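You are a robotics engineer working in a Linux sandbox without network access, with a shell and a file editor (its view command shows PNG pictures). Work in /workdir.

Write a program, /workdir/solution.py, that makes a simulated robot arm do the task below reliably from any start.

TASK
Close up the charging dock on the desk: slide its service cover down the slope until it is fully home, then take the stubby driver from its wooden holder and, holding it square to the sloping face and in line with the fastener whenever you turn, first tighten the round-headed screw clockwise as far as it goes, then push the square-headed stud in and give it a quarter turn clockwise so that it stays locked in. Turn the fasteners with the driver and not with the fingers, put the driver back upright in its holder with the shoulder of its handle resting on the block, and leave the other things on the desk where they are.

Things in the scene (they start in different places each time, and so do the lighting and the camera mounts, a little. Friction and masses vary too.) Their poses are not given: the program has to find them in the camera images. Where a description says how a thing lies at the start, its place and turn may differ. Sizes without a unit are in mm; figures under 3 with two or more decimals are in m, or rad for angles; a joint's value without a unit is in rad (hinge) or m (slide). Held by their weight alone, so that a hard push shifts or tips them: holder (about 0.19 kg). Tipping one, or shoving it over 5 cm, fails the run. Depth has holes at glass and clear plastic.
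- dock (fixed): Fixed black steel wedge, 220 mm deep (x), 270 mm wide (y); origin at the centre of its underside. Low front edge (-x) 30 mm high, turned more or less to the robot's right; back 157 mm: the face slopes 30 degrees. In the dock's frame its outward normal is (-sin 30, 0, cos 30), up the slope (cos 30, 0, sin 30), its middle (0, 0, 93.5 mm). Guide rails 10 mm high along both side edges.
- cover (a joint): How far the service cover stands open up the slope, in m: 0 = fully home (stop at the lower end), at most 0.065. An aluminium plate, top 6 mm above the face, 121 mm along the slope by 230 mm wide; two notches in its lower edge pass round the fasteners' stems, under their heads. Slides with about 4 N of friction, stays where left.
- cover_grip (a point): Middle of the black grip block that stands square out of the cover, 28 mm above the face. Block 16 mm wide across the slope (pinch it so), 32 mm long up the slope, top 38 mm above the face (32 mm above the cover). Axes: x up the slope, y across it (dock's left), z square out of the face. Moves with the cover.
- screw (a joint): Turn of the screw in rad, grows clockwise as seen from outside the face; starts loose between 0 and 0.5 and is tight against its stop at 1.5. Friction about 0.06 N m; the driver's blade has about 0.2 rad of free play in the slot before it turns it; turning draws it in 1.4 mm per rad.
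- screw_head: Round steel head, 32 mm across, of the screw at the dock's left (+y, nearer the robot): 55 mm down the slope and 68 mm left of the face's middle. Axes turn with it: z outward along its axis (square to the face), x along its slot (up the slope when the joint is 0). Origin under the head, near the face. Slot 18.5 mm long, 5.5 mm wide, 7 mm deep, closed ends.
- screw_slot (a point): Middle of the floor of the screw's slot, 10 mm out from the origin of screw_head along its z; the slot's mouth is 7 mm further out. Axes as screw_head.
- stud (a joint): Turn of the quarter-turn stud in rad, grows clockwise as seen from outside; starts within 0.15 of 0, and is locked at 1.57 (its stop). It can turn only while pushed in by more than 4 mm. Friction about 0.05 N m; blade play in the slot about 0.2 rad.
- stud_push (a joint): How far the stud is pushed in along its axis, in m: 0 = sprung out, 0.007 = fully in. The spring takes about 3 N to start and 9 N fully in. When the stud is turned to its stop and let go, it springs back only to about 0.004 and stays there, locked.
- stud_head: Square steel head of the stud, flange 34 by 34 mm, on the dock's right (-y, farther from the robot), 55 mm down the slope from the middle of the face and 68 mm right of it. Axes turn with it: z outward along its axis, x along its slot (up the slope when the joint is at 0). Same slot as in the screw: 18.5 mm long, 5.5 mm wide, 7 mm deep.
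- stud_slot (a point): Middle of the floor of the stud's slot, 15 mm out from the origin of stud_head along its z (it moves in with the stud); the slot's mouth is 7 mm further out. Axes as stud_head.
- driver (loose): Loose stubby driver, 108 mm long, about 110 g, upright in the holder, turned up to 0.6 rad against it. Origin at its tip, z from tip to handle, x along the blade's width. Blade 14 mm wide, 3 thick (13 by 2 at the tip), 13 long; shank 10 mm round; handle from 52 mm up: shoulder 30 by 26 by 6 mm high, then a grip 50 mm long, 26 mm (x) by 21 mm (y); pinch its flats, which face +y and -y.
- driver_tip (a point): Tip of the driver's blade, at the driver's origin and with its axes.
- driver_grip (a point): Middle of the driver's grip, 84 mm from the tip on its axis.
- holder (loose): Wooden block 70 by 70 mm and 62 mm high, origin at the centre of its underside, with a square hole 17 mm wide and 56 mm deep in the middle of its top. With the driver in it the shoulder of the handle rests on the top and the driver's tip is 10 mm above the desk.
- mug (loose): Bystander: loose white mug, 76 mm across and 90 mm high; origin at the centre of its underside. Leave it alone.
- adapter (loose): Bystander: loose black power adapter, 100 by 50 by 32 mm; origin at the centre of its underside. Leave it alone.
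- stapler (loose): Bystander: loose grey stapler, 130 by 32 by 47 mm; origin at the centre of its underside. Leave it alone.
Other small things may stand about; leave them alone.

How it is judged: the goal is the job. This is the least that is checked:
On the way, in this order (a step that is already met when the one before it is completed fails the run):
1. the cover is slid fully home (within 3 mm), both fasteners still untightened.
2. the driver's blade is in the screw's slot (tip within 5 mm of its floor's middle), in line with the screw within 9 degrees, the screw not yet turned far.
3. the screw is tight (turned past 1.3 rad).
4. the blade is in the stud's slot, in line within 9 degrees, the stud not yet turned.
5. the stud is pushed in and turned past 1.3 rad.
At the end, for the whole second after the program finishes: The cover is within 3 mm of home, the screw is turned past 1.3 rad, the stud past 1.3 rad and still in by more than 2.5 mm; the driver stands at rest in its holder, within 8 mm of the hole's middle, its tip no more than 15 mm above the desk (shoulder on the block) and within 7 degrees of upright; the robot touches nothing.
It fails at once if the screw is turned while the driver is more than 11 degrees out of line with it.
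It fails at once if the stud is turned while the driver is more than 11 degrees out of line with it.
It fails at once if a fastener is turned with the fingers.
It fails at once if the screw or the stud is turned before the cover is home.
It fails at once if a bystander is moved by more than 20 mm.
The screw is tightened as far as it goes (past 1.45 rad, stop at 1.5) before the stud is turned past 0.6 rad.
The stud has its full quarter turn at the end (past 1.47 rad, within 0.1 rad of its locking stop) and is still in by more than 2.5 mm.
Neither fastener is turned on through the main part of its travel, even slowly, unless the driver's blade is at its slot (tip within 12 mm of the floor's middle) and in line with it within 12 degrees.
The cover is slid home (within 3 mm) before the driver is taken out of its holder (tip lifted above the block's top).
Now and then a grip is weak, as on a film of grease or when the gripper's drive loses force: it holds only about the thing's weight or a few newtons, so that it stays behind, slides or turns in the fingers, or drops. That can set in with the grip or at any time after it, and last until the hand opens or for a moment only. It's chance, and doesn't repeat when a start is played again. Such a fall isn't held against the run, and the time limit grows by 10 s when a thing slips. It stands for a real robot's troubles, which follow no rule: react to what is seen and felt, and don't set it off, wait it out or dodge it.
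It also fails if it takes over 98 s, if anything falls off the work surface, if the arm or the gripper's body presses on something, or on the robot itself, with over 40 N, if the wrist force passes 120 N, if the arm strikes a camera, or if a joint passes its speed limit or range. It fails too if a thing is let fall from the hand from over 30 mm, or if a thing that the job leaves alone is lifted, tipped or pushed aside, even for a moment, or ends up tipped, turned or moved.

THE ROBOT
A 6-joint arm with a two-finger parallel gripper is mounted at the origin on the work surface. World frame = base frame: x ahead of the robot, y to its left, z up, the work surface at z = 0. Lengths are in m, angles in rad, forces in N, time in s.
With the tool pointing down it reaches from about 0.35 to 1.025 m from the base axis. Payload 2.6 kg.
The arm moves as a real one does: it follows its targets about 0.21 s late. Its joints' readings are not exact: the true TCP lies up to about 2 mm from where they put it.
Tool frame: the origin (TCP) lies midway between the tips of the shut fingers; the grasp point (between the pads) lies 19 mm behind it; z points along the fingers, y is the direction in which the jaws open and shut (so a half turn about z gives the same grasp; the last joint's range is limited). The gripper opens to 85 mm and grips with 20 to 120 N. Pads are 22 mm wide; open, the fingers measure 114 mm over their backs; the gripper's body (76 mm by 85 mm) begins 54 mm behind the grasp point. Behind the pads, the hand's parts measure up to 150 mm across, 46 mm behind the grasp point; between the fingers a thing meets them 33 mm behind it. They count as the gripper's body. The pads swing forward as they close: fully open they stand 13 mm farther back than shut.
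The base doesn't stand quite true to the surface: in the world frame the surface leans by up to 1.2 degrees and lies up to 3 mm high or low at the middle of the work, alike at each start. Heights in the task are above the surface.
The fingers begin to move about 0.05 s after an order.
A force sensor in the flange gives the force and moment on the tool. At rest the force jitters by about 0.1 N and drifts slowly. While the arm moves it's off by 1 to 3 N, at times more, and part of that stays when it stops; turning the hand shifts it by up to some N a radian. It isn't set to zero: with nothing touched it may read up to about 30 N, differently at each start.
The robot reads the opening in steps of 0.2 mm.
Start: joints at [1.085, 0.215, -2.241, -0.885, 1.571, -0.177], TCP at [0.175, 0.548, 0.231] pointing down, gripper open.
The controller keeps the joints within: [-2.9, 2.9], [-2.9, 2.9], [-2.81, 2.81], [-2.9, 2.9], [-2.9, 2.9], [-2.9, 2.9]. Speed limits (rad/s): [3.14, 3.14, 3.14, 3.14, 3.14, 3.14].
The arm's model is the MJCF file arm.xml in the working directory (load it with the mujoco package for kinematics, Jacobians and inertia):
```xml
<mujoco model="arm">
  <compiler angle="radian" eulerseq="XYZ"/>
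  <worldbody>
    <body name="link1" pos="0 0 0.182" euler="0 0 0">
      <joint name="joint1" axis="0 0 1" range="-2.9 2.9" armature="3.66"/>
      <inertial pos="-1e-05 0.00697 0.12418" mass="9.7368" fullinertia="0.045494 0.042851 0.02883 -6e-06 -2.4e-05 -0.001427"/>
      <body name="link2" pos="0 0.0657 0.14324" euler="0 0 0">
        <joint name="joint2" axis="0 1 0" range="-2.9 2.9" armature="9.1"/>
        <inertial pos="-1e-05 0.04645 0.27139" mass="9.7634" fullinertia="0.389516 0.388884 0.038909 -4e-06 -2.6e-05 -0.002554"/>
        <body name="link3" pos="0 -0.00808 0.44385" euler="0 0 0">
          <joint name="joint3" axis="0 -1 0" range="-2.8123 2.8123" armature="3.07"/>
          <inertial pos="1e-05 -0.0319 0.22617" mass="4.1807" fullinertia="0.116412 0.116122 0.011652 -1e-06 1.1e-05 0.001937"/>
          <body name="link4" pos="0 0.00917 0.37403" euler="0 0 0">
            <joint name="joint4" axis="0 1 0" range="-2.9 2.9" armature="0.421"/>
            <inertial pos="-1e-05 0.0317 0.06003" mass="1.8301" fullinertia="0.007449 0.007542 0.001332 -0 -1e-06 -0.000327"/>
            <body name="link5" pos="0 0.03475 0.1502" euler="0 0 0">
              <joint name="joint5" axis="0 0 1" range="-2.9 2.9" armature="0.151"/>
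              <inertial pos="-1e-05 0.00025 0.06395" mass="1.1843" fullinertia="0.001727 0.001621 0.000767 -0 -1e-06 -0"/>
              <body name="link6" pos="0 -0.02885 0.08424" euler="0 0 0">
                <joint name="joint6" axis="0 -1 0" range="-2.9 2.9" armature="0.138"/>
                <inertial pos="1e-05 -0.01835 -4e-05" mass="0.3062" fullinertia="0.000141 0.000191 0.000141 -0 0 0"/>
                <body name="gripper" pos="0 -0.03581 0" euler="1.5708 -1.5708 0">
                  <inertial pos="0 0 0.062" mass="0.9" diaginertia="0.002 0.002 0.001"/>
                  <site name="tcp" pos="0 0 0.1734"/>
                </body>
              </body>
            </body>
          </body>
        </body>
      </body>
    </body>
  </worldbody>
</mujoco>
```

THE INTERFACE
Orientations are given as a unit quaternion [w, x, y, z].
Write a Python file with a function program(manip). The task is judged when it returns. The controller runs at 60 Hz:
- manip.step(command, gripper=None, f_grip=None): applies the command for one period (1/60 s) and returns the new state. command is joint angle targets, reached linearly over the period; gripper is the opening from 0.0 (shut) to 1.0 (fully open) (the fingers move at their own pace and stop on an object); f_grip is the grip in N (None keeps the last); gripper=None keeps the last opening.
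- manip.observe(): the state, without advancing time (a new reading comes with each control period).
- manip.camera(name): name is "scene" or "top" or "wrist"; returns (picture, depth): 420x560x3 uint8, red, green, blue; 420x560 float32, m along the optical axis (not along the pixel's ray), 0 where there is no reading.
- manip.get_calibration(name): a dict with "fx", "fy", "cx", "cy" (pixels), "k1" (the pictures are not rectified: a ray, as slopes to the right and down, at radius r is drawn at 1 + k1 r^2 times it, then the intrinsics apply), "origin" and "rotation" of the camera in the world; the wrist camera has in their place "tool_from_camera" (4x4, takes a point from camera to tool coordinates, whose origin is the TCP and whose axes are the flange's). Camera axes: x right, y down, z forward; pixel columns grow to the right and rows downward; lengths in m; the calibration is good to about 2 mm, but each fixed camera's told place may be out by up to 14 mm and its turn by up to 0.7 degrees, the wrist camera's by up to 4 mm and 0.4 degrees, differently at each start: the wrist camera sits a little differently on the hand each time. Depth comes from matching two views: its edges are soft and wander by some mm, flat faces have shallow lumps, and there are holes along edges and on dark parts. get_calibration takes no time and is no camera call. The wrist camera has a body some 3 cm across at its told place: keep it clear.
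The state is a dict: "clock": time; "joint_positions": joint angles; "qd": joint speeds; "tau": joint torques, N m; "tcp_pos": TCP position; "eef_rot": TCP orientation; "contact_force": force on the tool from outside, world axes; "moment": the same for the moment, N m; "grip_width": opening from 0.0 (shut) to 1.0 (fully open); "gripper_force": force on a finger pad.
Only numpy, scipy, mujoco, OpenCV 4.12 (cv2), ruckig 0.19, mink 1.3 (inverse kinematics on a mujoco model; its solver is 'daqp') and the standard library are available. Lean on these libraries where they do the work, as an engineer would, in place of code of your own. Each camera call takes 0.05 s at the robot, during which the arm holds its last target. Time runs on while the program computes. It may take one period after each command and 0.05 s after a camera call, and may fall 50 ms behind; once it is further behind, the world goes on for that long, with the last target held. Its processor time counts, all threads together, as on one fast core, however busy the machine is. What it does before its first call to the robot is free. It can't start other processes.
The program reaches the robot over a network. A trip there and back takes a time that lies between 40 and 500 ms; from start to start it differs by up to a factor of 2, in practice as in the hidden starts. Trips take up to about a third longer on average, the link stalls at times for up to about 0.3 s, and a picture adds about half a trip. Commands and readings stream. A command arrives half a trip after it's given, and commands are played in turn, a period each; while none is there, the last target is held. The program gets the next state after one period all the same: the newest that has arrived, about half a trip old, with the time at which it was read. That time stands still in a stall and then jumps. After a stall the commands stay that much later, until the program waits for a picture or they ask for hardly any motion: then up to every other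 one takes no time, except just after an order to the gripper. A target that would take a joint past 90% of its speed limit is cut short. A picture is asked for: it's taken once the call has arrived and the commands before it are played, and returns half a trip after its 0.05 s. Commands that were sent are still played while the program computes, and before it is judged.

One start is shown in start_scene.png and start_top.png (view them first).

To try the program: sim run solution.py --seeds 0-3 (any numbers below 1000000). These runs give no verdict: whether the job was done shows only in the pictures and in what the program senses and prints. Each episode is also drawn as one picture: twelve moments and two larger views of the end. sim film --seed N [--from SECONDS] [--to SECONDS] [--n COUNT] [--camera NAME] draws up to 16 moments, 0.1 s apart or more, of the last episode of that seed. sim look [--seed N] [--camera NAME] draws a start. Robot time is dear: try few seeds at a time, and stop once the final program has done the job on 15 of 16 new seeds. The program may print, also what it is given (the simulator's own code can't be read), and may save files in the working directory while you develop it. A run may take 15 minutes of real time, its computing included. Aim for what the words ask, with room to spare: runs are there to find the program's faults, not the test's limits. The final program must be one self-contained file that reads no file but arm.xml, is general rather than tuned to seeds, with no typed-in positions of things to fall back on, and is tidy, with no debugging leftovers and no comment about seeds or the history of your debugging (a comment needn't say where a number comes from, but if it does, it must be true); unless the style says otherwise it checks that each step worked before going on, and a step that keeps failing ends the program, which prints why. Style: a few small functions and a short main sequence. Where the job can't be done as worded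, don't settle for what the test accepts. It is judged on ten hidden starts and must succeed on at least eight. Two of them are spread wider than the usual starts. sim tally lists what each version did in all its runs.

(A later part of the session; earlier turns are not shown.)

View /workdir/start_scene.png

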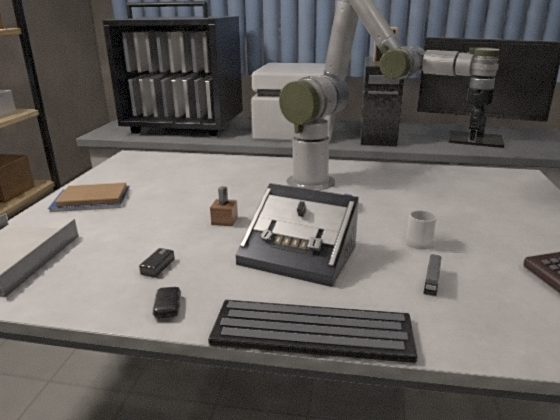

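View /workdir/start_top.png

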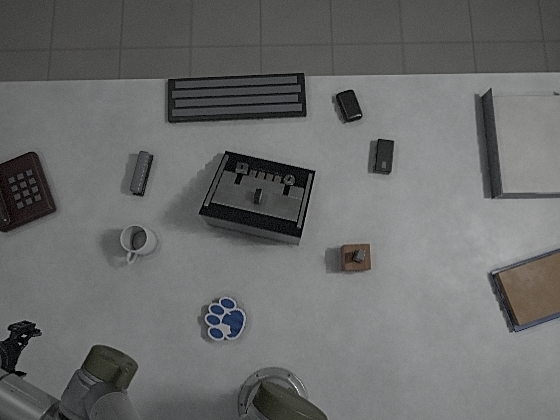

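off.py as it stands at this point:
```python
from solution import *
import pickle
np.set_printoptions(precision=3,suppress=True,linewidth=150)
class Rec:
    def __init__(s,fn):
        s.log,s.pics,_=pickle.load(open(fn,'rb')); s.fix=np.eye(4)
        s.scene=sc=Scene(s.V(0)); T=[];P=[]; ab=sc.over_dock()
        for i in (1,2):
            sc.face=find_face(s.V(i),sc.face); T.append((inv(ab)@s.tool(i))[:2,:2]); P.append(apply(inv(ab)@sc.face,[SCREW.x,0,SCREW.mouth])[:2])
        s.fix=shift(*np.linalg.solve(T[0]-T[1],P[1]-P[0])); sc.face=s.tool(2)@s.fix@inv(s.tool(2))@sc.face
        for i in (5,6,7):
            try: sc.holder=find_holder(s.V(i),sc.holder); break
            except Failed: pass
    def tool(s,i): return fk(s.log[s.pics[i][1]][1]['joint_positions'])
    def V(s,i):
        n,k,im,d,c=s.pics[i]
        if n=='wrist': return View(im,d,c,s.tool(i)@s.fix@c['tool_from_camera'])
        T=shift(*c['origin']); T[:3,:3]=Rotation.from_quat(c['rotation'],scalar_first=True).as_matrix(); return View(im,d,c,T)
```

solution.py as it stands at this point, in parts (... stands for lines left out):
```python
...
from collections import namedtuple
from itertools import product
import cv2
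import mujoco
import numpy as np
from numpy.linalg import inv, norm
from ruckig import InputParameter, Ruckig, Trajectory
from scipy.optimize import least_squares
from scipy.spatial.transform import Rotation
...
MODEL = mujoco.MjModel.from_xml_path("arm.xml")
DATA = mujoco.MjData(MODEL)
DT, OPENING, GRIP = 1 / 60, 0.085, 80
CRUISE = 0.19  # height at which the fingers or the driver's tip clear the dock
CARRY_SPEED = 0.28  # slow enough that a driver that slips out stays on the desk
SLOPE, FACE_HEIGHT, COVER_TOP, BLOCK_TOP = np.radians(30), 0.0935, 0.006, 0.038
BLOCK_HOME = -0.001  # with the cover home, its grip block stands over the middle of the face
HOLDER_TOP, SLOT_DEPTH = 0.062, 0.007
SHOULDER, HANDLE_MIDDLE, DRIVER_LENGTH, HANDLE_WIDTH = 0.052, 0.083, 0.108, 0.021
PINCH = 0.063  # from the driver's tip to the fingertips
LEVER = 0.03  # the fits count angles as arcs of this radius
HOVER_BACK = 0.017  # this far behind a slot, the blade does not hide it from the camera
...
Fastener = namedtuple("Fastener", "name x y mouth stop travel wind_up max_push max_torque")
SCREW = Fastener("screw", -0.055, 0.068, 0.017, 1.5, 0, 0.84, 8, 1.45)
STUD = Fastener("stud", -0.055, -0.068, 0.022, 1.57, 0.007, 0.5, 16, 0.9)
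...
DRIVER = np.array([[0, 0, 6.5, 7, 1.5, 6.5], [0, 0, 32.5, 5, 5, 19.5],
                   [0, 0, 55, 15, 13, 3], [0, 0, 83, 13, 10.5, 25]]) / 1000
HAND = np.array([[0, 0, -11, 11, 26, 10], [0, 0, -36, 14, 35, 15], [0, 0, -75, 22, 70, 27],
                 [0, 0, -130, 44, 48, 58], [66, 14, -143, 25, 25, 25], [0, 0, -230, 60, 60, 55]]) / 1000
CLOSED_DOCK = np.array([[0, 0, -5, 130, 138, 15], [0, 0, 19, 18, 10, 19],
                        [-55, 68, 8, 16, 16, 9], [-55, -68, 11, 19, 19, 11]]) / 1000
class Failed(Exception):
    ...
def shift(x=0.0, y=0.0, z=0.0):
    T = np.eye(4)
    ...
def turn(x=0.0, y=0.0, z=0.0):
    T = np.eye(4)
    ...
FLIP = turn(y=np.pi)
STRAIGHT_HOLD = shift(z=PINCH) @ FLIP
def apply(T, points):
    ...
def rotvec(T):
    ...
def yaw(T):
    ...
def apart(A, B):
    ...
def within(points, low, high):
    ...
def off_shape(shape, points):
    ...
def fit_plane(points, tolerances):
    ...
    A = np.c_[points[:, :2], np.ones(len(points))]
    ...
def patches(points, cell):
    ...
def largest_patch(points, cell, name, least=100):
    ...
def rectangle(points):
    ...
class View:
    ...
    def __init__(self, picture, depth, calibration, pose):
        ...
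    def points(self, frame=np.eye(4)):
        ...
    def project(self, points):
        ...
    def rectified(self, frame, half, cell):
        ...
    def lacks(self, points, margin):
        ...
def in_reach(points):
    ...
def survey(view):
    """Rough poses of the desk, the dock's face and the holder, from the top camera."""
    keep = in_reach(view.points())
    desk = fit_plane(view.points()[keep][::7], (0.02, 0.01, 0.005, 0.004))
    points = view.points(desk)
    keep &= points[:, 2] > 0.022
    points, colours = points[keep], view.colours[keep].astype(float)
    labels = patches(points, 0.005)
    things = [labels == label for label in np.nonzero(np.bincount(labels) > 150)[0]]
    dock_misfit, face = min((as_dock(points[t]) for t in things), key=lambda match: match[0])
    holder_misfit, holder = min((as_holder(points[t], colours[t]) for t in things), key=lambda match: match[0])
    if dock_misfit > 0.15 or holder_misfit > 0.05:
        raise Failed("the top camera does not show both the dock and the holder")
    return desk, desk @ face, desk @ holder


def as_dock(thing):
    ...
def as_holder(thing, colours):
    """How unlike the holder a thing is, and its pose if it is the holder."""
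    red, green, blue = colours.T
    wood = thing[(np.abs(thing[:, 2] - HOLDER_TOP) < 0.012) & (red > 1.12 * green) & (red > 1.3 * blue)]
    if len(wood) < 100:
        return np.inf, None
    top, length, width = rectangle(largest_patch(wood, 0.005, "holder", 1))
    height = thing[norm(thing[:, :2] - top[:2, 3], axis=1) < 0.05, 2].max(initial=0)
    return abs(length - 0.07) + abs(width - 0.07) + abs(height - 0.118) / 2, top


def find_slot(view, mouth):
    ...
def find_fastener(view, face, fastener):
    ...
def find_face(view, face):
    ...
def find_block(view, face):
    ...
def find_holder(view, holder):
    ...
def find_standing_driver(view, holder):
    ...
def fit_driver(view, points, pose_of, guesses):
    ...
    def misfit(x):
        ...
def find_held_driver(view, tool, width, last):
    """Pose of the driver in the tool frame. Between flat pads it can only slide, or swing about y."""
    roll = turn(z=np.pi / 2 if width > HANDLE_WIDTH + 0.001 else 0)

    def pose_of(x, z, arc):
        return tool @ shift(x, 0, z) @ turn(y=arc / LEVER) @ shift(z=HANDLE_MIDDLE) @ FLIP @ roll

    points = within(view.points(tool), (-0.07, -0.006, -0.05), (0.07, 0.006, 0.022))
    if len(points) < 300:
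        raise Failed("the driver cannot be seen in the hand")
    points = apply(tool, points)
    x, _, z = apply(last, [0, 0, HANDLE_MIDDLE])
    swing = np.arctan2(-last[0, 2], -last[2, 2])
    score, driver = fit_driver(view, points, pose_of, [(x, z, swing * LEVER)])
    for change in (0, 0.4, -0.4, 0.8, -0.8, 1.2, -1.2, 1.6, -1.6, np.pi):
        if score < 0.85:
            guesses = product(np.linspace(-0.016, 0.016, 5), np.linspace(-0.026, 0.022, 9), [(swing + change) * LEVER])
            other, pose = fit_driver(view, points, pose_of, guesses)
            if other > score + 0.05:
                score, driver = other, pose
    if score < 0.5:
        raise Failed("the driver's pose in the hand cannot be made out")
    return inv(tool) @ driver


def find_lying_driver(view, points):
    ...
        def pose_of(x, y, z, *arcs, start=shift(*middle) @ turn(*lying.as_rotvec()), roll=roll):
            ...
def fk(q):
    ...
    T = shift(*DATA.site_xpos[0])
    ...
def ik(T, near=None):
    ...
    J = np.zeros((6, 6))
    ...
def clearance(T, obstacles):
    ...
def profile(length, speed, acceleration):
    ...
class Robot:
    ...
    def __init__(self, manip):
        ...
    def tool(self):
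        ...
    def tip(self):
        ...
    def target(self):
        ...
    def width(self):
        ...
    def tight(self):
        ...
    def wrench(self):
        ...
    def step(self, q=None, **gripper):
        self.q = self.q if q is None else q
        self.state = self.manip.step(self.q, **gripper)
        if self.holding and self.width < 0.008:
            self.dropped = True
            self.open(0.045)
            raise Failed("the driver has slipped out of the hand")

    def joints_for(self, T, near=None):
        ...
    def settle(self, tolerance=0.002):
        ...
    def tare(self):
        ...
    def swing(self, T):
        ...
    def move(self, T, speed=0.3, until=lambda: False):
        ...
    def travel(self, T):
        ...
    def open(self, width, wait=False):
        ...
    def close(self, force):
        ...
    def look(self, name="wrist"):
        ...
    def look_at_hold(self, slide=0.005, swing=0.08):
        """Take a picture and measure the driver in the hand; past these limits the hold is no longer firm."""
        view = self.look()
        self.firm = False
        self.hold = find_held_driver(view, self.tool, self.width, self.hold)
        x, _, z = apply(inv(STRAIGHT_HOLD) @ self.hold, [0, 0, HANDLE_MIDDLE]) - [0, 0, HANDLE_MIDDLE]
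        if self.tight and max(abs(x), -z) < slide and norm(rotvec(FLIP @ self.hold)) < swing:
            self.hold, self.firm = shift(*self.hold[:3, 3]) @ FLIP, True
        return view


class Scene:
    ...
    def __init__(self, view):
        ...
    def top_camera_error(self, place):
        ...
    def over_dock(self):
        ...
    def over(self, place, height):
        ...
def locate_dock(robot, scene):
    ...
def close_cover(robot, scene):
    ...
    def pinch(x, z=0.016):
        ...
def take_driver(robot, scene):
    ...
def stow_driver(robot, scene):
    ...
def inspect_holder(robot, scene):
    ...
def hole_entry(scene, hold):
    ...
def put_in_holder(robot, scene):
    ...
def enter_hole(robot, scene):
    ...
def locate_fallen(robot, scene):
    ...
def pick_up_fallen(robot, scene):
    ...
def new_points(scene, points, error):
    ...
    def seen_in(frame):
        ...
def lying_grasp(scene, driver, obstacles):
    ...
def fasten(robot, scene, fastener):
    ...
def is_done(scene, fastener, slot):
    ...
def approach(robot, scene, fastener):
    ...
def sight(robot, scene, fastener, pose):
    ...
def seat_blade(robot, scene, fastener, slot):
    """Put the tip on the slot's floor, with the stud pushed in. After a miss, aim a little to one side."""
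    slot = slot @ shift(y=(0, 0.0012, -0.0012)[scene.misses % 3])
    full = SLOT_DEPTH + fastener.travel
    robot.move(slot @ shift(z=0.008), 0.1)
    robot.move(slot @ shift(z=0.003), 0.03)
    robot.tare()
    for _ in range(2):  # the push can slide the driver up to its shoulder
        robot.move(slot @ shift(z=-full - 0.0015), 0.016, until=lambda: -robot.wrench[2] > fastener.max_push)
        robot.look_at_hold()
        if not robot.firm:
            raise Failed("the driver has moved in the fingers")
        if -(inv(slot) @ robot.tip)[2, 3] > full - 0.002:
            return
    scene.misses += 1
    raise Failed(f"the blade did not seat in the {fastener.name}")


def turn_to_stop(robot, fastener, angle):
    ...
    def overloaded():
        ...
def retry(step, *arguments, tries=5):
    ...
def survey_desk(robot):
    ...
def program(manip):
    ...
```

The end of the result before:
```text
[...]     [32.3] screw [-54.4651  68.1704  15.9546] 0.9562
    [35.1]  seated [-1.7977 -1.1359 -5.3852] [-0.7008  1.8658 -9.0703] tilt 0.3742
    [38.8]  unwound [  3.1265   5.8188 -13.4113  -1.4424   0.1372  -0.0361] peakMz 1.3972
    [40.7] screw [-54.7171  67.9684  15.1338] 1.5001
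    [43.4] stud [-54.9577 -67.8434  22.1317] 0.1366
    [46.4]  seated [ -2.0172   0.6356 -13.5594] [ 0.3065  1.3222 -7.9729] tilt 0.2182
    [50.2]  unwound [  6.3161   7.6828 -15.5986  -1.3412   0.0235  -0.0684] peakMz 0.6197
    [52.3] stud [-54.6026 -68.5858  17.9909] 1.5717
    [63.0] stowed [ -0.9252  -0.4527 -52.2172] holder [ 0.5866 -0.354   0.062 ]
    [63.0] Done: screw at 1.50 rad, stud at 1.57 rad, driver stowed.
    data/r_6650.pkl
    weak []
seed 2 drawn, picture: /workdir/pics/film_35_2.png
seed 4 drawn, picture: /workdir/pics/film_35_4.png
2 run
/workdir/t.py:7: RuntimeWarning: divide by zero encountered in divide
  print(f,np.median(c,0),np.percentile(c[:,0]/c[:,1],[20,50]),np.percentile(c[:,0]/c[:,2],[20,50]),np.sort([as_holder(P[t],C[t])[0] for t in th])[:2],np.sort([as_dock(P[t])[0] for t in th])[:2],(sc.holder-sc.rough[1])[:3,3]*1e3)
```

```bash
cd /workdir; python - <<'E'
s=open('solution.py').read()
def rep(a,b):
    global s
    assert s.count(a)==1,(a,s.count(a))
    s=s.replace(a,b)
rep("""    if len(points) < 300:
        raise Failed("the driver cannot be seen in the hand")
""","""    if len(points) < 300:
        return None
""")
rep('"""Pose of the driver in the tool frame. Between flat pads it can only slide, or swing about y."""','"""Pose of the driver in the tool frame, or None if it is gone. Between the pads it slides, or swings about y."""')
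rep("""            self.dropped = True
            self.open(0.045)
            raise Failed("the driver has slipped out of the hand")
""","""            self.lose_driver()

    def lose_driver(self):
        self.dropped = True
        self.open(0.045)
        raise Failed("the driver has slipped out of the hand")
""")
rep("""        self.hold = find_held_driver(view, self.tool, self.width, self.hold)
""","""        self.hold = find_held_driver(view, self.tool, self.width, self.hold)
        if self.hold is None:
            self.lose_driver()
""")
rep("""    keep &= points[:, 2] > 0.022
    points, colours = points[keep], view.colours[keep].astype(float)
""","""    white = np.median(view.colours[keep], 0)
    keep &= points[:, 2] > 0.022
    points, colours = points[keep], view.colours[keep] / white
""")
rep("(red > 1.12 * green) & (red > 1.3 * blue)","(red > 1.08 * green) & (red > 1.18 * blue)")
rep("> full - 0.002:","> full - 0.0025:")
open('solution.py','w').write(s)
s=open('trace.py').read()
s=s.replace("    sw=np.deg","    if r is None: return\n    sw=np.deg")
open('trace.py','w').write(s)
E
cat > t.py <<'E'
from off import *
import glob
for f in sorted(glob.glob('data/r_*')):
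    r=Rec(f); v=r.V(0); sc=r.scene; p=v.points(sc.rough[1]); k=(abs(p)<(.03,.03,.008)).all(1); c=v.colours[k]/np.median(v.colours[in_reach(v.points())],0)+1e-6
    print(f,np.percentile(c[:,0]/c[:,1],[20,50]),np.percentile(c[:,0]/c[:,2],[20,50]),(sc.holder-sc.rough[1])[:3,3]*1e3)
E
python t.py; sed -n '/^# -* the arm/,$p' solution.py; awk 'length>120' solution.py; wc -l solution.py
```

```text
data/r_0151.pkl [1.187 1.213] [1.352 1.416] [ 4.478  0.62  -1.835]
data/r_5842.pkl [1.246 1.282] [1.429 1.496] [-2.223  1.377  9.439]
data/r_6380.pkl [1.285 1.314] [1.5  1.57] [  9.803 -24.178  11.916]
data/r_6650.pkl [1.201 1.226] [1.407 1.468] [13.048 -0.207  7.445]
data/r_7779.pkl [1.242 1.266] [1.447 1.509] [ 4.365 -2.365  6.123]
data/r_8241.pkl [1.27  1.303] [1.566 1.638] [-8.07  -4.587 -6.298]
data/r_9103.pkl [1.276 1.31 ] [1.49  1.559] [-3.319  0.19   4.156]
data/r_9450.pkl [1.228 1.252] [1.415 1.472] [ -0.654   7.637 -10.286]
data/r_9976.pkl [1.246 1.27 ] [1.428 1.485] [1.797 7.587 1.753]
# ---------------------------------------------------------------- the arm

def fk(q):
    DATA.qpos[:] = q
    mujoco.mj_kinematics(MODEL, DATA)
    T = shift(*DATA.site_xpos[0])
    T[:3, :3] = DATA.site_xmat[0].reshape(3, 3)
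    return T


def ik(T, near=None):
    """Joints for a tool pose, elbow up and within the limits; None if there are none."""
    q = np.array([np.arctan2(T[1, 3], T[0, 3]), 0.45, -1.9, -0.8, 1.57, 0] if near is None else near)
    J = np.zeros((6, 6))
    for _ in range(50):
        now = fk(q)
        error = np.r_[T[:3, 3] - now[:3, 3], rotvec(T @ inv(now))]
        if norm(error) < 1e-5:
            q = (q + np.pi) % (2 * np.pi) - np.pi
            return q if (np.abs(q) < MODEL.jnt_range[:, 1] - 0.04).all() and q[2] < 0 and q[4] > 0.3 else None
        mujoco.mj_comPos(MODEL, DATA)
        mujoco.mj_jacSite(MODEL, DATA, J[:3], J[3:], 0)
        dq = np.linalg.solve(J.T @ J + 1e-6 * np.eye(6), J.T @ error)
        q += dq * min(1, 0.3 / np.abs(dq).max())
    return None


def clearance(T, obstacles):
    """Room that the hand and the forearm have at a tool pose; -inf if the arm cannot come down on to it."""
    above, q = ik(shift(z=CRUISE) @ T), ik(T)
    if q is None or above is None or abs(above[5] - q[5]) > 1.5:
        return -np.inf
    fk(q)
    forearm = np.linspace(DATA.body("link4").xpos, DATA.body("link6").xpos, 5)
    arm = norm(obstacles[:, None] - forearm, axis=2).min(1) - 0.065
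    return np.partition(np.minimum(arm, off_shape(HAND, apply(inv(T), obstacles))), 3)[3]


def profile(length, speed, acceleration):
    """The share of the way covered in each control period, from rest to rest with limited jerk."""
    ask, path = InputParameter(1), Trajectory(1)
    ask.target_position, ask.max_velocity = [length], [speed]
    ask.max_acceleration, ask.max_jerk = [acceleration], [8 * acceleration]
    Ruckig(1).calculate(ask, path)
    return [path.at_time(min(t, path.duration))[0][0] / length for t in np.arange(DT, path.duration + DT, DT)]


class Robot:
    """Motion, sensing and the gripper. Motions place the driver's tip while it is held, else the tool."""

    def __init__(self, manip):
        self.manip, self.state = manip, manip.observe()
        self.q = np.array(self.state["joint_positions"])
        self.start = fk(self.q)
        self.camera_fix, self.zero = np.eye(4), np.zeros(6)
        self.hold = np.eye(4)  # the driver's pose in the tool frame
        self.holding = self.dropped = False
        self.firm = False  # when last seen, it was held straight and tight

    @property
    def tool(self):
        return fk(self.state["joint_positions"])

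    @property
    def tip(self):
        return self.tool @ self.hold

    @property
    def target(self):
        return fk(self.q) @ self.hold

    @property
    def width(self):
        return self.state["grip_width"] * OPENING

    @property
    def tight(self):
        """The pads press on the handle's flats."""
        return abs(self.width - HANDLE_WIDTH) < 0.0025 and self.state["gripper_force"] > GRIP / 2

    @property
    def wrench(self):
        """Force and moment on the tool since the last tare, in the tool's axes."""
        R = self.tool[:3, :3]
        return np.r_[self.state["contact_force"] @ R, self.state["moment"] @ R] - self.zero

    def step(self, q=None, **gripper):
        self.q = self.q if q is None else q
        self.state = self.manip.step(self.q, **gripper)
        if self.holding and self.width < 0.008:
            self.lose_driver()

    def lose_driver(self):
        self.dropped = True
        self.open(0.045)
        raise Failed("the driver has slipped out of the hand")

    def joints_for(self, T, near=None):
        q = ik(T @ inv(self.hold), near)
        if q is None:
            raise Failed("a pose is out of reach")
        return q

    def settle(self, tolerance=0.002):
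        """Wait until the arm has reached its target, or has come to rest against something."""
        start, still = self.state["clock"], 0
        while self.state["clock"] < start + 1.2:
            self.step()
            still = still + 1 if np.abs(self.state["qd"]).max() < 6 * tolerance else 0
            late = np.abs(self.state["joint_positions"] - self.q).max()
            if (still and late < tolerance) or (still > 3 and self.state["clock"] > start + 0.7):
                return

    def tare(self):
        self.settle()
        self.zero = self.zero + self.wrench

    def swing(self, T):
        """Move through free space, along a line in joint space."""
        start, change = self.q, self.joints_for(T) - self.q
        length, speed = max(np.abs(change).max(), 1e-6), 2.1
        if self.holding:
            path = [fk(q)[:3, 3] for q in np.linspace(start, start + change, 9)]
            speed = min(speed, CARRY_SPEED * length / (norm(np.diff(path, axis=0), axis=1).sum() + 1e-6))
        for share in profile(length, speed, 2.4 * speed):
            self.step(start + share * change)

    def move(self, T, speed=0.3, until=lambda: False):
        """Move along a straight line; a radian counts as 0.12 m. True if `until` cut it short."""
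        start = self.target
        offset, rotation = T[:3, 3] - start[:3, 3], rotvec(inv(start) @ T)
        length = max(norm(offset), 0.12 * norm(rotation), 1e-6)
        for share in profile(length, speed, 1.0):
            self.step(self.joints_for(shift(*offset * share) @ start @ turn(*rotation * share), self.q))
            if until():
                return True
        return False

    def travel(self, T):
        """Go to a pose over the top of everything on the desk."""
        for height in CRUISE + np.arange(0, 0.15, 0.02):
            up, over = [shift(z=max(0, height - pose[2, 3])) @ pose for pose in (self.target, T)]
            path = np.linspace(self.joints_for(up, self.q), self.joints_for(over), 9)
            if min((fk(q) @ self.hold)[2, 3] for q in path) > CRUISE - 0.01:
                break
        self.move(up)
        self.swing(over)
        self.move(T)

    def open(self, width, wait=False):
        self.hold, self.holding, self.firm = np.eye(4), False, False
        self.step(gripper=width / OPENING)
        deadline = self.state["clock"] + 1.2
        while wait and self.width < width - 0.004 and self.state["clock"] < deadline:
            self.step()

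    def close(self, force):
        self.step(gripper=0.0, f_grip=force)
        deadline = self.state["clock"] + 1.1
        while self.state["gripper_force"] < 0.85 * force and self.state["clock"] < deadline:
            self.step()

    def look(self, name="wrist"):
        self.settle()
        picture, depth = self.manip.camera(name)
        calibration = self.manip.get_calibration(name)
        self.step()
        if name == "wrist":
            pose = self.tool @ self.camera_fix @ calibration["tool_from_camera"]
        else:
            pose = shift(*calibration["origin"])
            pose[:3, :3] = Rotation.from_quat(calibration["rotation"], scalar_first=True).as_matrix()
        return View(picture, depth, calibration, pose)

    def look_at_hold(self, slide=0.005, swing=0.08):
        """Take a picture and measure the driver in the hand; past these limits the hold is no longer firm."""
        view = self.look()
        self.firm = False
        self.hold = find_held_driver(view, self.tool, self.width, self.hold)
        if self.hold is None:
            self.lose_driver()
        x, _, z = apply(inv(STRAIGHT_HOLD) @ self.hold, [0, 0, HANDLE_MIDDLE]) - [0, 0, HANDLE_MIDDLE]
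        if self.tight and max(abs(x), -z) < slide and norm(rotvec(FLIP @ self.hold)) < swing:
            self.hold, self.firm = shift(*self.hold[:3, 3]) @ FLIP, True
        return view


class Scene:
    """Where things are: first as the top camera sees them, then as the wrist camera does."""

    def __init__(self, view):
        self.first_view = view
        self.desk, self.face, self.holder = survey(view)
        self.rough = self.face, self.holder
        self.angles = {}  # each fastener's turn, as last seen
        self.misses = 0  # how often the blade has missed a slot

    def top_camera_error(self, place):
        """What takes the top camera's points near a place to where the wrist camera would see them."""
        rough, fine = min(zip(self.rough, (self.face, self.holder)), key=lambda pair: apart(pair[0], place))
        return shift(*(fine - rough)[:3, 3])

    def over_dock(self):
        return self.face @ shift(-0.015, 0, 0.115) @ FLIP

    def over(self, place, height):
        """Tool pose square to the desk above a place, the camera on the side away from the base."""
        x, y, _ = apply(inv(self.desk), place[:3, 3])
        heading = self.desk @ turn(z=np.arctan2(-y, -x))
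        heading[:3, 3] = place[:3, 3]
        return heading @ shift(z=height) @ FLIP


# ---------------------------------------------------------------- the dock and its cover

def locate_dock(robot, scene):
    """See the dock twice, a quarter turn apart, which also shows where the camera sits on the hand."""
    above, turns, places = scene.over_dock(), [], []
    robot.move(shift(z=max(0, 0.28 - robot.target[2, 3])) @ robot.target)
    for spin in (np.pi / 2 if robot.joints_for(above)[5] < 1 else -np.pi / 2, 0):
        robot.swing(above @ turn(z=spin))
        view = robot.look()
        scene.face = find_face(view, scene.face)
        turns.append((inv(above) @ robot.tool)[:2, :2])
        places.append(apply(inv(above) @ scene.face, [SCREW.x, 0, SCREW.mouth])[:2])
    scene.angles = {f: find_fastener(view, scene.face, f)[1] for f in (SCREW, STUD)}
    robot.camera_fix = shift(*np.linalg.solve(turns[0] - turns[1], places[1] - places[0]))
    scene.face = robot.tool @ robot.camera_fix @ inv(robot.tool) @ scene.face


def close_cover(robot, scene):
    """Pinch the grip block, slide it down against the stop, let go, and see that the cover is home."""
    def pinch(x, z=0.016):
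        return scene.face @ shift(x, 0, z) @ FLIP

    block = find_block(robot.look(), scene.face)
    robot.open(0.045)
    robot.move(pinch(block, 0.055))
    robot.move(pinch(block), 0.12)
    robot.settle(0.005)
    robot.close(25)
    robot.move(pinch(min(block, BLOCK_HOME + 0.003)), 0.07)
    robot.move(pinch(BLOCK_HOME - 0.002), 0.012)
    robot.settle()
    robot.open(0.04, wait=True)
    robot.move(pinch(BLOCK_HOME, 0.05))
    robot.open(OPENING)
    robot.move(scene.over_dock())
    gap = find_block(robot.look(), scene.face) - BLOCK_HOME
    if gap > 0.0015:
        raise Failed(f"the cover is still {1000 * gap:.0f} mm open")


# ---------------------------------------------------------------- the driver and its holder

def take_driver(robot, scene):
    """Lift the driver out of its holder with a fresh grip, and see that it comes along."""
    driver = stow_driver(robot, scene)
    if driver[:3, 0] @ robot.tool[:3, 0] > 0:
        driver = driver @ turn(z=np.pi)
    grasp = driver @ inv(STRAIGHT_HOLD)
    robot.open(0.05)
    robot.move(grasp @ shift(z=-0.055))
    robot.move(grasp, 0.12)
    robot.settle(0.003)
    robot.close(GRIP)
    robot.hold, robot.holding = STRAIGHT_HOLD, True
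    robot.move(driver @ shift(z=0.02), 0.1)
    robot.look_at_hold(slide=0.003, swing=0.05)
    if not robot.firm:
        raise Failed("the driver slid in the fingers")
    robot.move(driver @ shift(z=0.07), 0.15)


def stow_driver(robot, scene):
    """Wherever the driver is, get it seated in its holder with the hand open above it; returns its pose."""
    if robot.holding:
        put_in_holder(robot, scene)
    dropped_elsewhere = robot.dropped and apart(robot.tool, scene.holder) > 0.08
    driver = None if dropped_elsewhere else inspect_holder(robot, scene)
    if driver is None:
        pick_up_fallen(robot, scene)
        put_in_holder(robot, scene)
        driver = inspect_holder(robot, scene)
    if driver is None:
        raise Failed("the driver is not seated in its holder")
    return driver


def inspect_holder(robot, scene):
    """Look down at the holder with the hand open; returns the driver's pose if it is seated there."""
    above = scene.over(scene.holder, 0.12)
    if apart(robot.target, above) < 0.03 and robot.target[:3, 2] @ above[:3, 2] > 0.99:
        robot.move(shift(*(above - robot.target)[:3, 3]) @ robot.target)
    else:
        robot.travel(above)
    robot.open(OPENING, wait=True)
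    view = robot.look()
    scene.holder = find_holder(view, scene.holder)
    driver = find_standing_driver(view, scene.holder)
    robot.dropped = driver is None
    return driver


def hole_entry(scene, hold):
    """Pose of the driver at the hole's mouth that suits the arm best; a diagonal leaves the blade most room."""
    points = apply(scene.top_camera_error(scene.holder), scene.first_view.points()[::9])
    points = points[np.abs(norm(points[:, :2] - scene.holder[:2, 3], axis=1) - 0.28) < 0.22]
    points = points[points[:, 2] < CRUISE]
    options = []
    for eighth in range(8):
        entry = scene.holder @ turn(z=eighth * np.pi / 4)
        tool = entry @ shift(z=-SHOULDER) @ inv(hold)
        q = ik(tool)
        if q is not None:
            room = min(clearance(tool, points), 0.02)
            options.append((room + 0.008 * (eighth % 2) - 0.001 * norm(q[4:] - [1.57, 0]), room, entry))
    _, room, entry = max(options, key=lambda option: option[0], default=(0, -1, None))
    return entry if room > 0 else None


def put_in_holder(robot, scene):
    """Lower the driver into the hole until its shoulder rests on the block, and let go."""
    robot.look_at_hold()
    if apart(robot.tip, scene.holder) > 0.012 or (inv(scene.holder) @ robot.tip)[2, 3] > -0.005:
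        enter_hole(robot, scene)
    depth = SHOULDER + (inv(scene.holder) @ robot.target)[2, 3]
    up = scene.holder[:3, 2]
    robot.tare()
    for distance, speed in ((max(0, depth - 0.004), 0.07), (min(depth, 0.004) + 0.0005, 0.02)):
        if robot.move(shift(*-up * distance) @ robot.target, speed, until=lambda: norm(robot.wrench[:3]) > 12):
            break
    robot.settle()
    gap = SHOULDER + (inv(scene.holder) @ robot.tip)[2, 3]
    if gap > 0.01:
        robot.move(shift(*up * (SHOULDER + 0.02 - gap)) @ robot.target, 0.1)
        raise Failed("the driver jammed in the hole")
    robot.open(0.045, wait=True)
    robot.move(shift(*up * 0.06) @ robot.target)


def enter_hole(robot, scene):
    entry = hole_entry(scene, robot.hold)
    if entry is None:
        raise Failed("the hand has no room at the holder")
    robot.travel(entry @ shift(z=0.035))
    for _ in range(3):  # a loosely held driver swings as the hand turns
        view = robot.look_at_hold()
        if robot.tip[:3, 2] @ entry[:3, 2] > np.cos(0.06):
            break
        robot.move(entry @ shift(z=0.035), 0.1)
    try:
        entry[:3, 3] = find_holder(view, scene.holder)[:3, 3]
    except Failed:
        pass  # the hand hides too much of it: go by where it was last seen
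    robot.move(entry @ shift(z=0.004), 0.1)
    robot.move(entry @ shift(z=-0.005), 0.025)
    robot.look_at_hold()
    if (inv(entry) @ robot.tip)[2, 3] > -0.0025:
        robot.move(shift(z=0.03) @ robot.target, 0.1)
        raise Failed("the blade missed the hole")


def locate_fallen(robot, scene):
    """Find the driver as the thing that was not there at the start; returns its pose and the obstacles round it."""
    robot.travel(robot.start)
    robot.open(OPENING)
    rough = robot.look("top").points()
    rough = rough[in_reach(rough) & (norm(rough[:, :2] - robot.start[:2, 3], axis=1) > 0.15)]
    spot = shift(*np.median(largest_patch(new_points(scene, rough, np.eye(4)), 0.005, "fallen driver", 50), 0))
    error = scene.top_camera_error(spot)
    spot, rough = error @ spot, apply(error, rough[::7])
    robot.travel(scene.over(spot, max(0.12, CRUISE - spot[2, 3])))
    view = robot.look()
    fine = view.points()
    fine = fine[(norm(fine[:, :2] - spot[:2, 3], axis=1) < 0.1) & (fine[:, 2] < robot.tool[2, 3] - 0.01)]
    fine = fine[view.lacks(fine, -0.004)]  # leaves out the stray points along edges
    driver = find_lying_driver(view, largest_patch(new_points(scene, fine, error), 0.004, "fallen driver"))
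    obstacles = np.r_[fine[::11], rough[np.abs(norm(rough[:, :2] - spot[:2, 3], axis=1) - 0.28) < 0.2]]
    return driver, obstacles[off_shape(DRIVER, apply(inv(driver), obstacles)) > 0.006]


def pick_up_fallen(robot, scene):
    driver, obstacles = locate_fallen(robot, scene)
    grasp = lying_grasp(scene, driver, obstacles)
    robot.open(0.038)
    robot.travel(shift(z=0.03) @ grasp)
    robot.tare()
    robot.move(grasp, 0.05, until=lambda: norm(robot.wrench[:3]) > 10)
    robot.settle(0.003)
    robot.close(GRIP)
    robot.hold, robot.holding, robot.dropped = inv(robot.tool) @ driver, True, False
    robot.move(shift(z=0.04) @ robot.target, 0.1)


def new_points(scene, points, error):
    """Those of the points that were not there at the start; `error` is how far the first view is out for them."""
    def seen_in(frame):
        return apply(inv(error @ inv(scene.top_camera_error(frame)) @ frame), points)

    on_holder = (np.abs(seen_in(scene.holder) - (0, 0, 0.04)) < (0.035, 0.035, 0.032)).all(1)
    on_dock = off_shape(CLOSED_DOCK, seen_in(scene.face)) < 0.003
    return points[(scene.first_view.lacks(apply(inv(error), points), 0.009) | on_holder) & ~on_dock]


def lying_grasp(scene, driver, obstacles):
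    """A pinch on the handle that has room both here and at the holder, leaning along the driver if it can."""
    driver = max((driver @ turn(z=k * np.pi / 2) for k in range(4)), key=lambda pose: pose[2, 0])
    options = []
    for lean, along, spin in product(np.radians([45, 60, 72, 82]), (0.078, 0.068, 0.095), (0, np.pi)):
        height = 0.011 * np.cos(lean) - 0.006  # keeps the pads' low corners above what the handle lies on
        grasp = driver @ shift(height, 0, along) @ turn(y=lean) @ FLIP @ turn(z=spin)
        options.append((min(clearance(grasp, obstacles), 0.001), grasp))
    for room, grasp in sorted(options, key=lambda option: -option[0]):
        if room > -0.004 and hole_entry(scene, inv(grasp) @ driver) is not None:
            return grasp
    raise Failed("the fallen driver lies where the hand cannot get at it")


# ---------------------------------------------------------------- the fasteners

def fasten(robot, scene, fastener):
    """Seat the blade, turn the fastener to its stop, withdraw, and see that it got there."""
    if not robot.firm:
        take_driver(robot, scene)
    slot = approach(robot, scene, fastener)
    if is_done(scene, fastener, slot):
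        return
    if not robot.firm:
        raise Failed("the driver has moved in the fingers")
    try:
        seat_blade(robot, scene, fastener, slot)
        turn_to_stop(robot, fastener, scene.angles[fastener])
    finally:
        height = (inv(slot) @ robot.target)[2, 3]
        robot.move(shift(*slot[:3, 2] * max(0, 0.006 - height)) @ robot.target, 0.025)
    slot = sight(robot, scene, fastener, slot @ turn(z=yaw(inv(slot) @ robot.target)))
    if not is_done(scene, fastener, slot):
        raise Failed(f"the {fastener.name} has only reached {scene.angles[fastener]:.2f} rad")


def is_done(scene, fastener, slot):
    """At its stop and, if it is the stud, staying in."""
    sunk = fastener.mouth - (inv(scene.face) @ slot)[2, 3]
    return scene.angles[fastener] > fastener.stop - 0.035 and (not fastener.travel or sunk > 0.002)


def approach(robot, scene, fastener):
    """Bring the blade over the slot, the way round that leaves the last joint room for the stroke."""
    angle = scene.angles[fastener]
    slot = scene.face @ shift(fastener.x, fastener.y, fastener.mouth) @ turn(z=-angle)
    q = ik(slot @ inv(robot.hold))
    if q is None or q[5] + fastener.stop + fastener.wind_up - angle > 2.83:
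        slot = slot @ turn(z=np.pi)
    if apart(robot.target, slot) > 0.16 or (inv(slot) @ robot.target)[2, 2] < 0.99:
        robot.travel(slot @ shift(HOVER_BACK, 0, 0.05))
    elif apart(robot.target, slot) > 0.03 or abs(yaw(inv(slot) @ robot.target)) > 1:
        robot.move(shift(*slot[:3, 2] * 0.015) @ robot.target)
        robot.swing(slot @ shift(HOVER_BACK, 0, 0.028))
    return sight(robot, scene, fastener, slot)


def sight(robot, scene, fastener, pose):
    """Hover just behind the slot, where the camera sees all of it past the blade, and measure it."""
    robot.move(pose @ shift(HOVER_BACK, 0, 0.013), 0.15)
    slot, scene.angles[fastener] = find_fastener(robot.look_at_hold(), scene.face, fastener)
    return slot if slot[:3, 0] @ pose[:3, 0] > 0 else slot @ turn(z=np.pi)


def seat_blade(robot, scene, fastener, slot):
    """Put the tip on the slot's floor, with the stud pushed in. After a miss, aim a little to one side."""
    slot = slot @ shift(y=(0, 0.0012, -0.0012)[scene.misses % 3])
    full = SLOT_DEPTH + fastener.travel
    robot.move(slot @ shift(z=0.008), 0.1)
    robot.move(slot @ shift(z=0.003), 0.03)
    robot.tare()
    for _ in range(2):  # the push can slide the driver up to its shoulder
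        robot.move(slot @ shift(z=-full - 0.0015), 0.016, until=lambda: -robot.wrench[2] > fastener.max_push)
        robot.look_at_hold()
        if not robot.firm:
            raise Failed("the driver has moved in the fingers")
        if -(inv(slot) @ robot.tip)[2, 3] > full - 0.0025:
            return
    scene.misses += 1
    raise Failed(f"the blade did not seat in the {fastener.name}")


def turn_to_stop(robot, fastener, angle):
    """Turn clockwise against the stop, then back just far enough to take the load off the blade."""
    def overloaded():
        return not robot.tight or -robot.wrench[5] > fastener.max_torque

    seated, stroke = robot.target, fastener.stop + fastener.wind_up - angle
    robot.move(seated @ turn(z=-stroke), 0.1, until=overloaded)
    robot.settle(0.015)
    wound = 0.1 + 0.5 * abs(robot.wrench[5]) + max(0, robot.width - HANDLE_WIDTH) / 0.024
    turned = -yaw(inv(seated) @ robot.target)
    robot.move(seated @ turn(z=-np.clip(turned - wound, 0, fastener.stop + 0.2 - angle)), 0.12)
    robot.settle(0.04)


# ---------------------------------------------------------------- the job

def retry(step, *arguments, tries=5):
    for left in reversed(range(tries)):
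        try:
            return step(*arguments)
        except Failed as reason:
            if not left:
                raise
            print(f"{step.__name__}: {reason}; trying again")


def survey_desk(robot):
    return Scene(robot.look("top"))


def program(manip):
    robot = Robot(manip)
    try:
        scene = retry(survey_desk, robot)
        retry(locate_dock, robot, scene)
        retry(close_cover, robot, scene)
        retry(fasten, robot, scene, SCREW)
        retry(fasten, robot, scene, STUD)
        retry(stow_driver, robot, scene)
        print(f"Done: screw at {scene.angles[SCREW]:.2f} rad, stud at {scene.angles[STUD]:.2f} rad, driver stowed.")
    except Failed as reason:
        print(f"Giving up: {reason}")
889 solution.py
```

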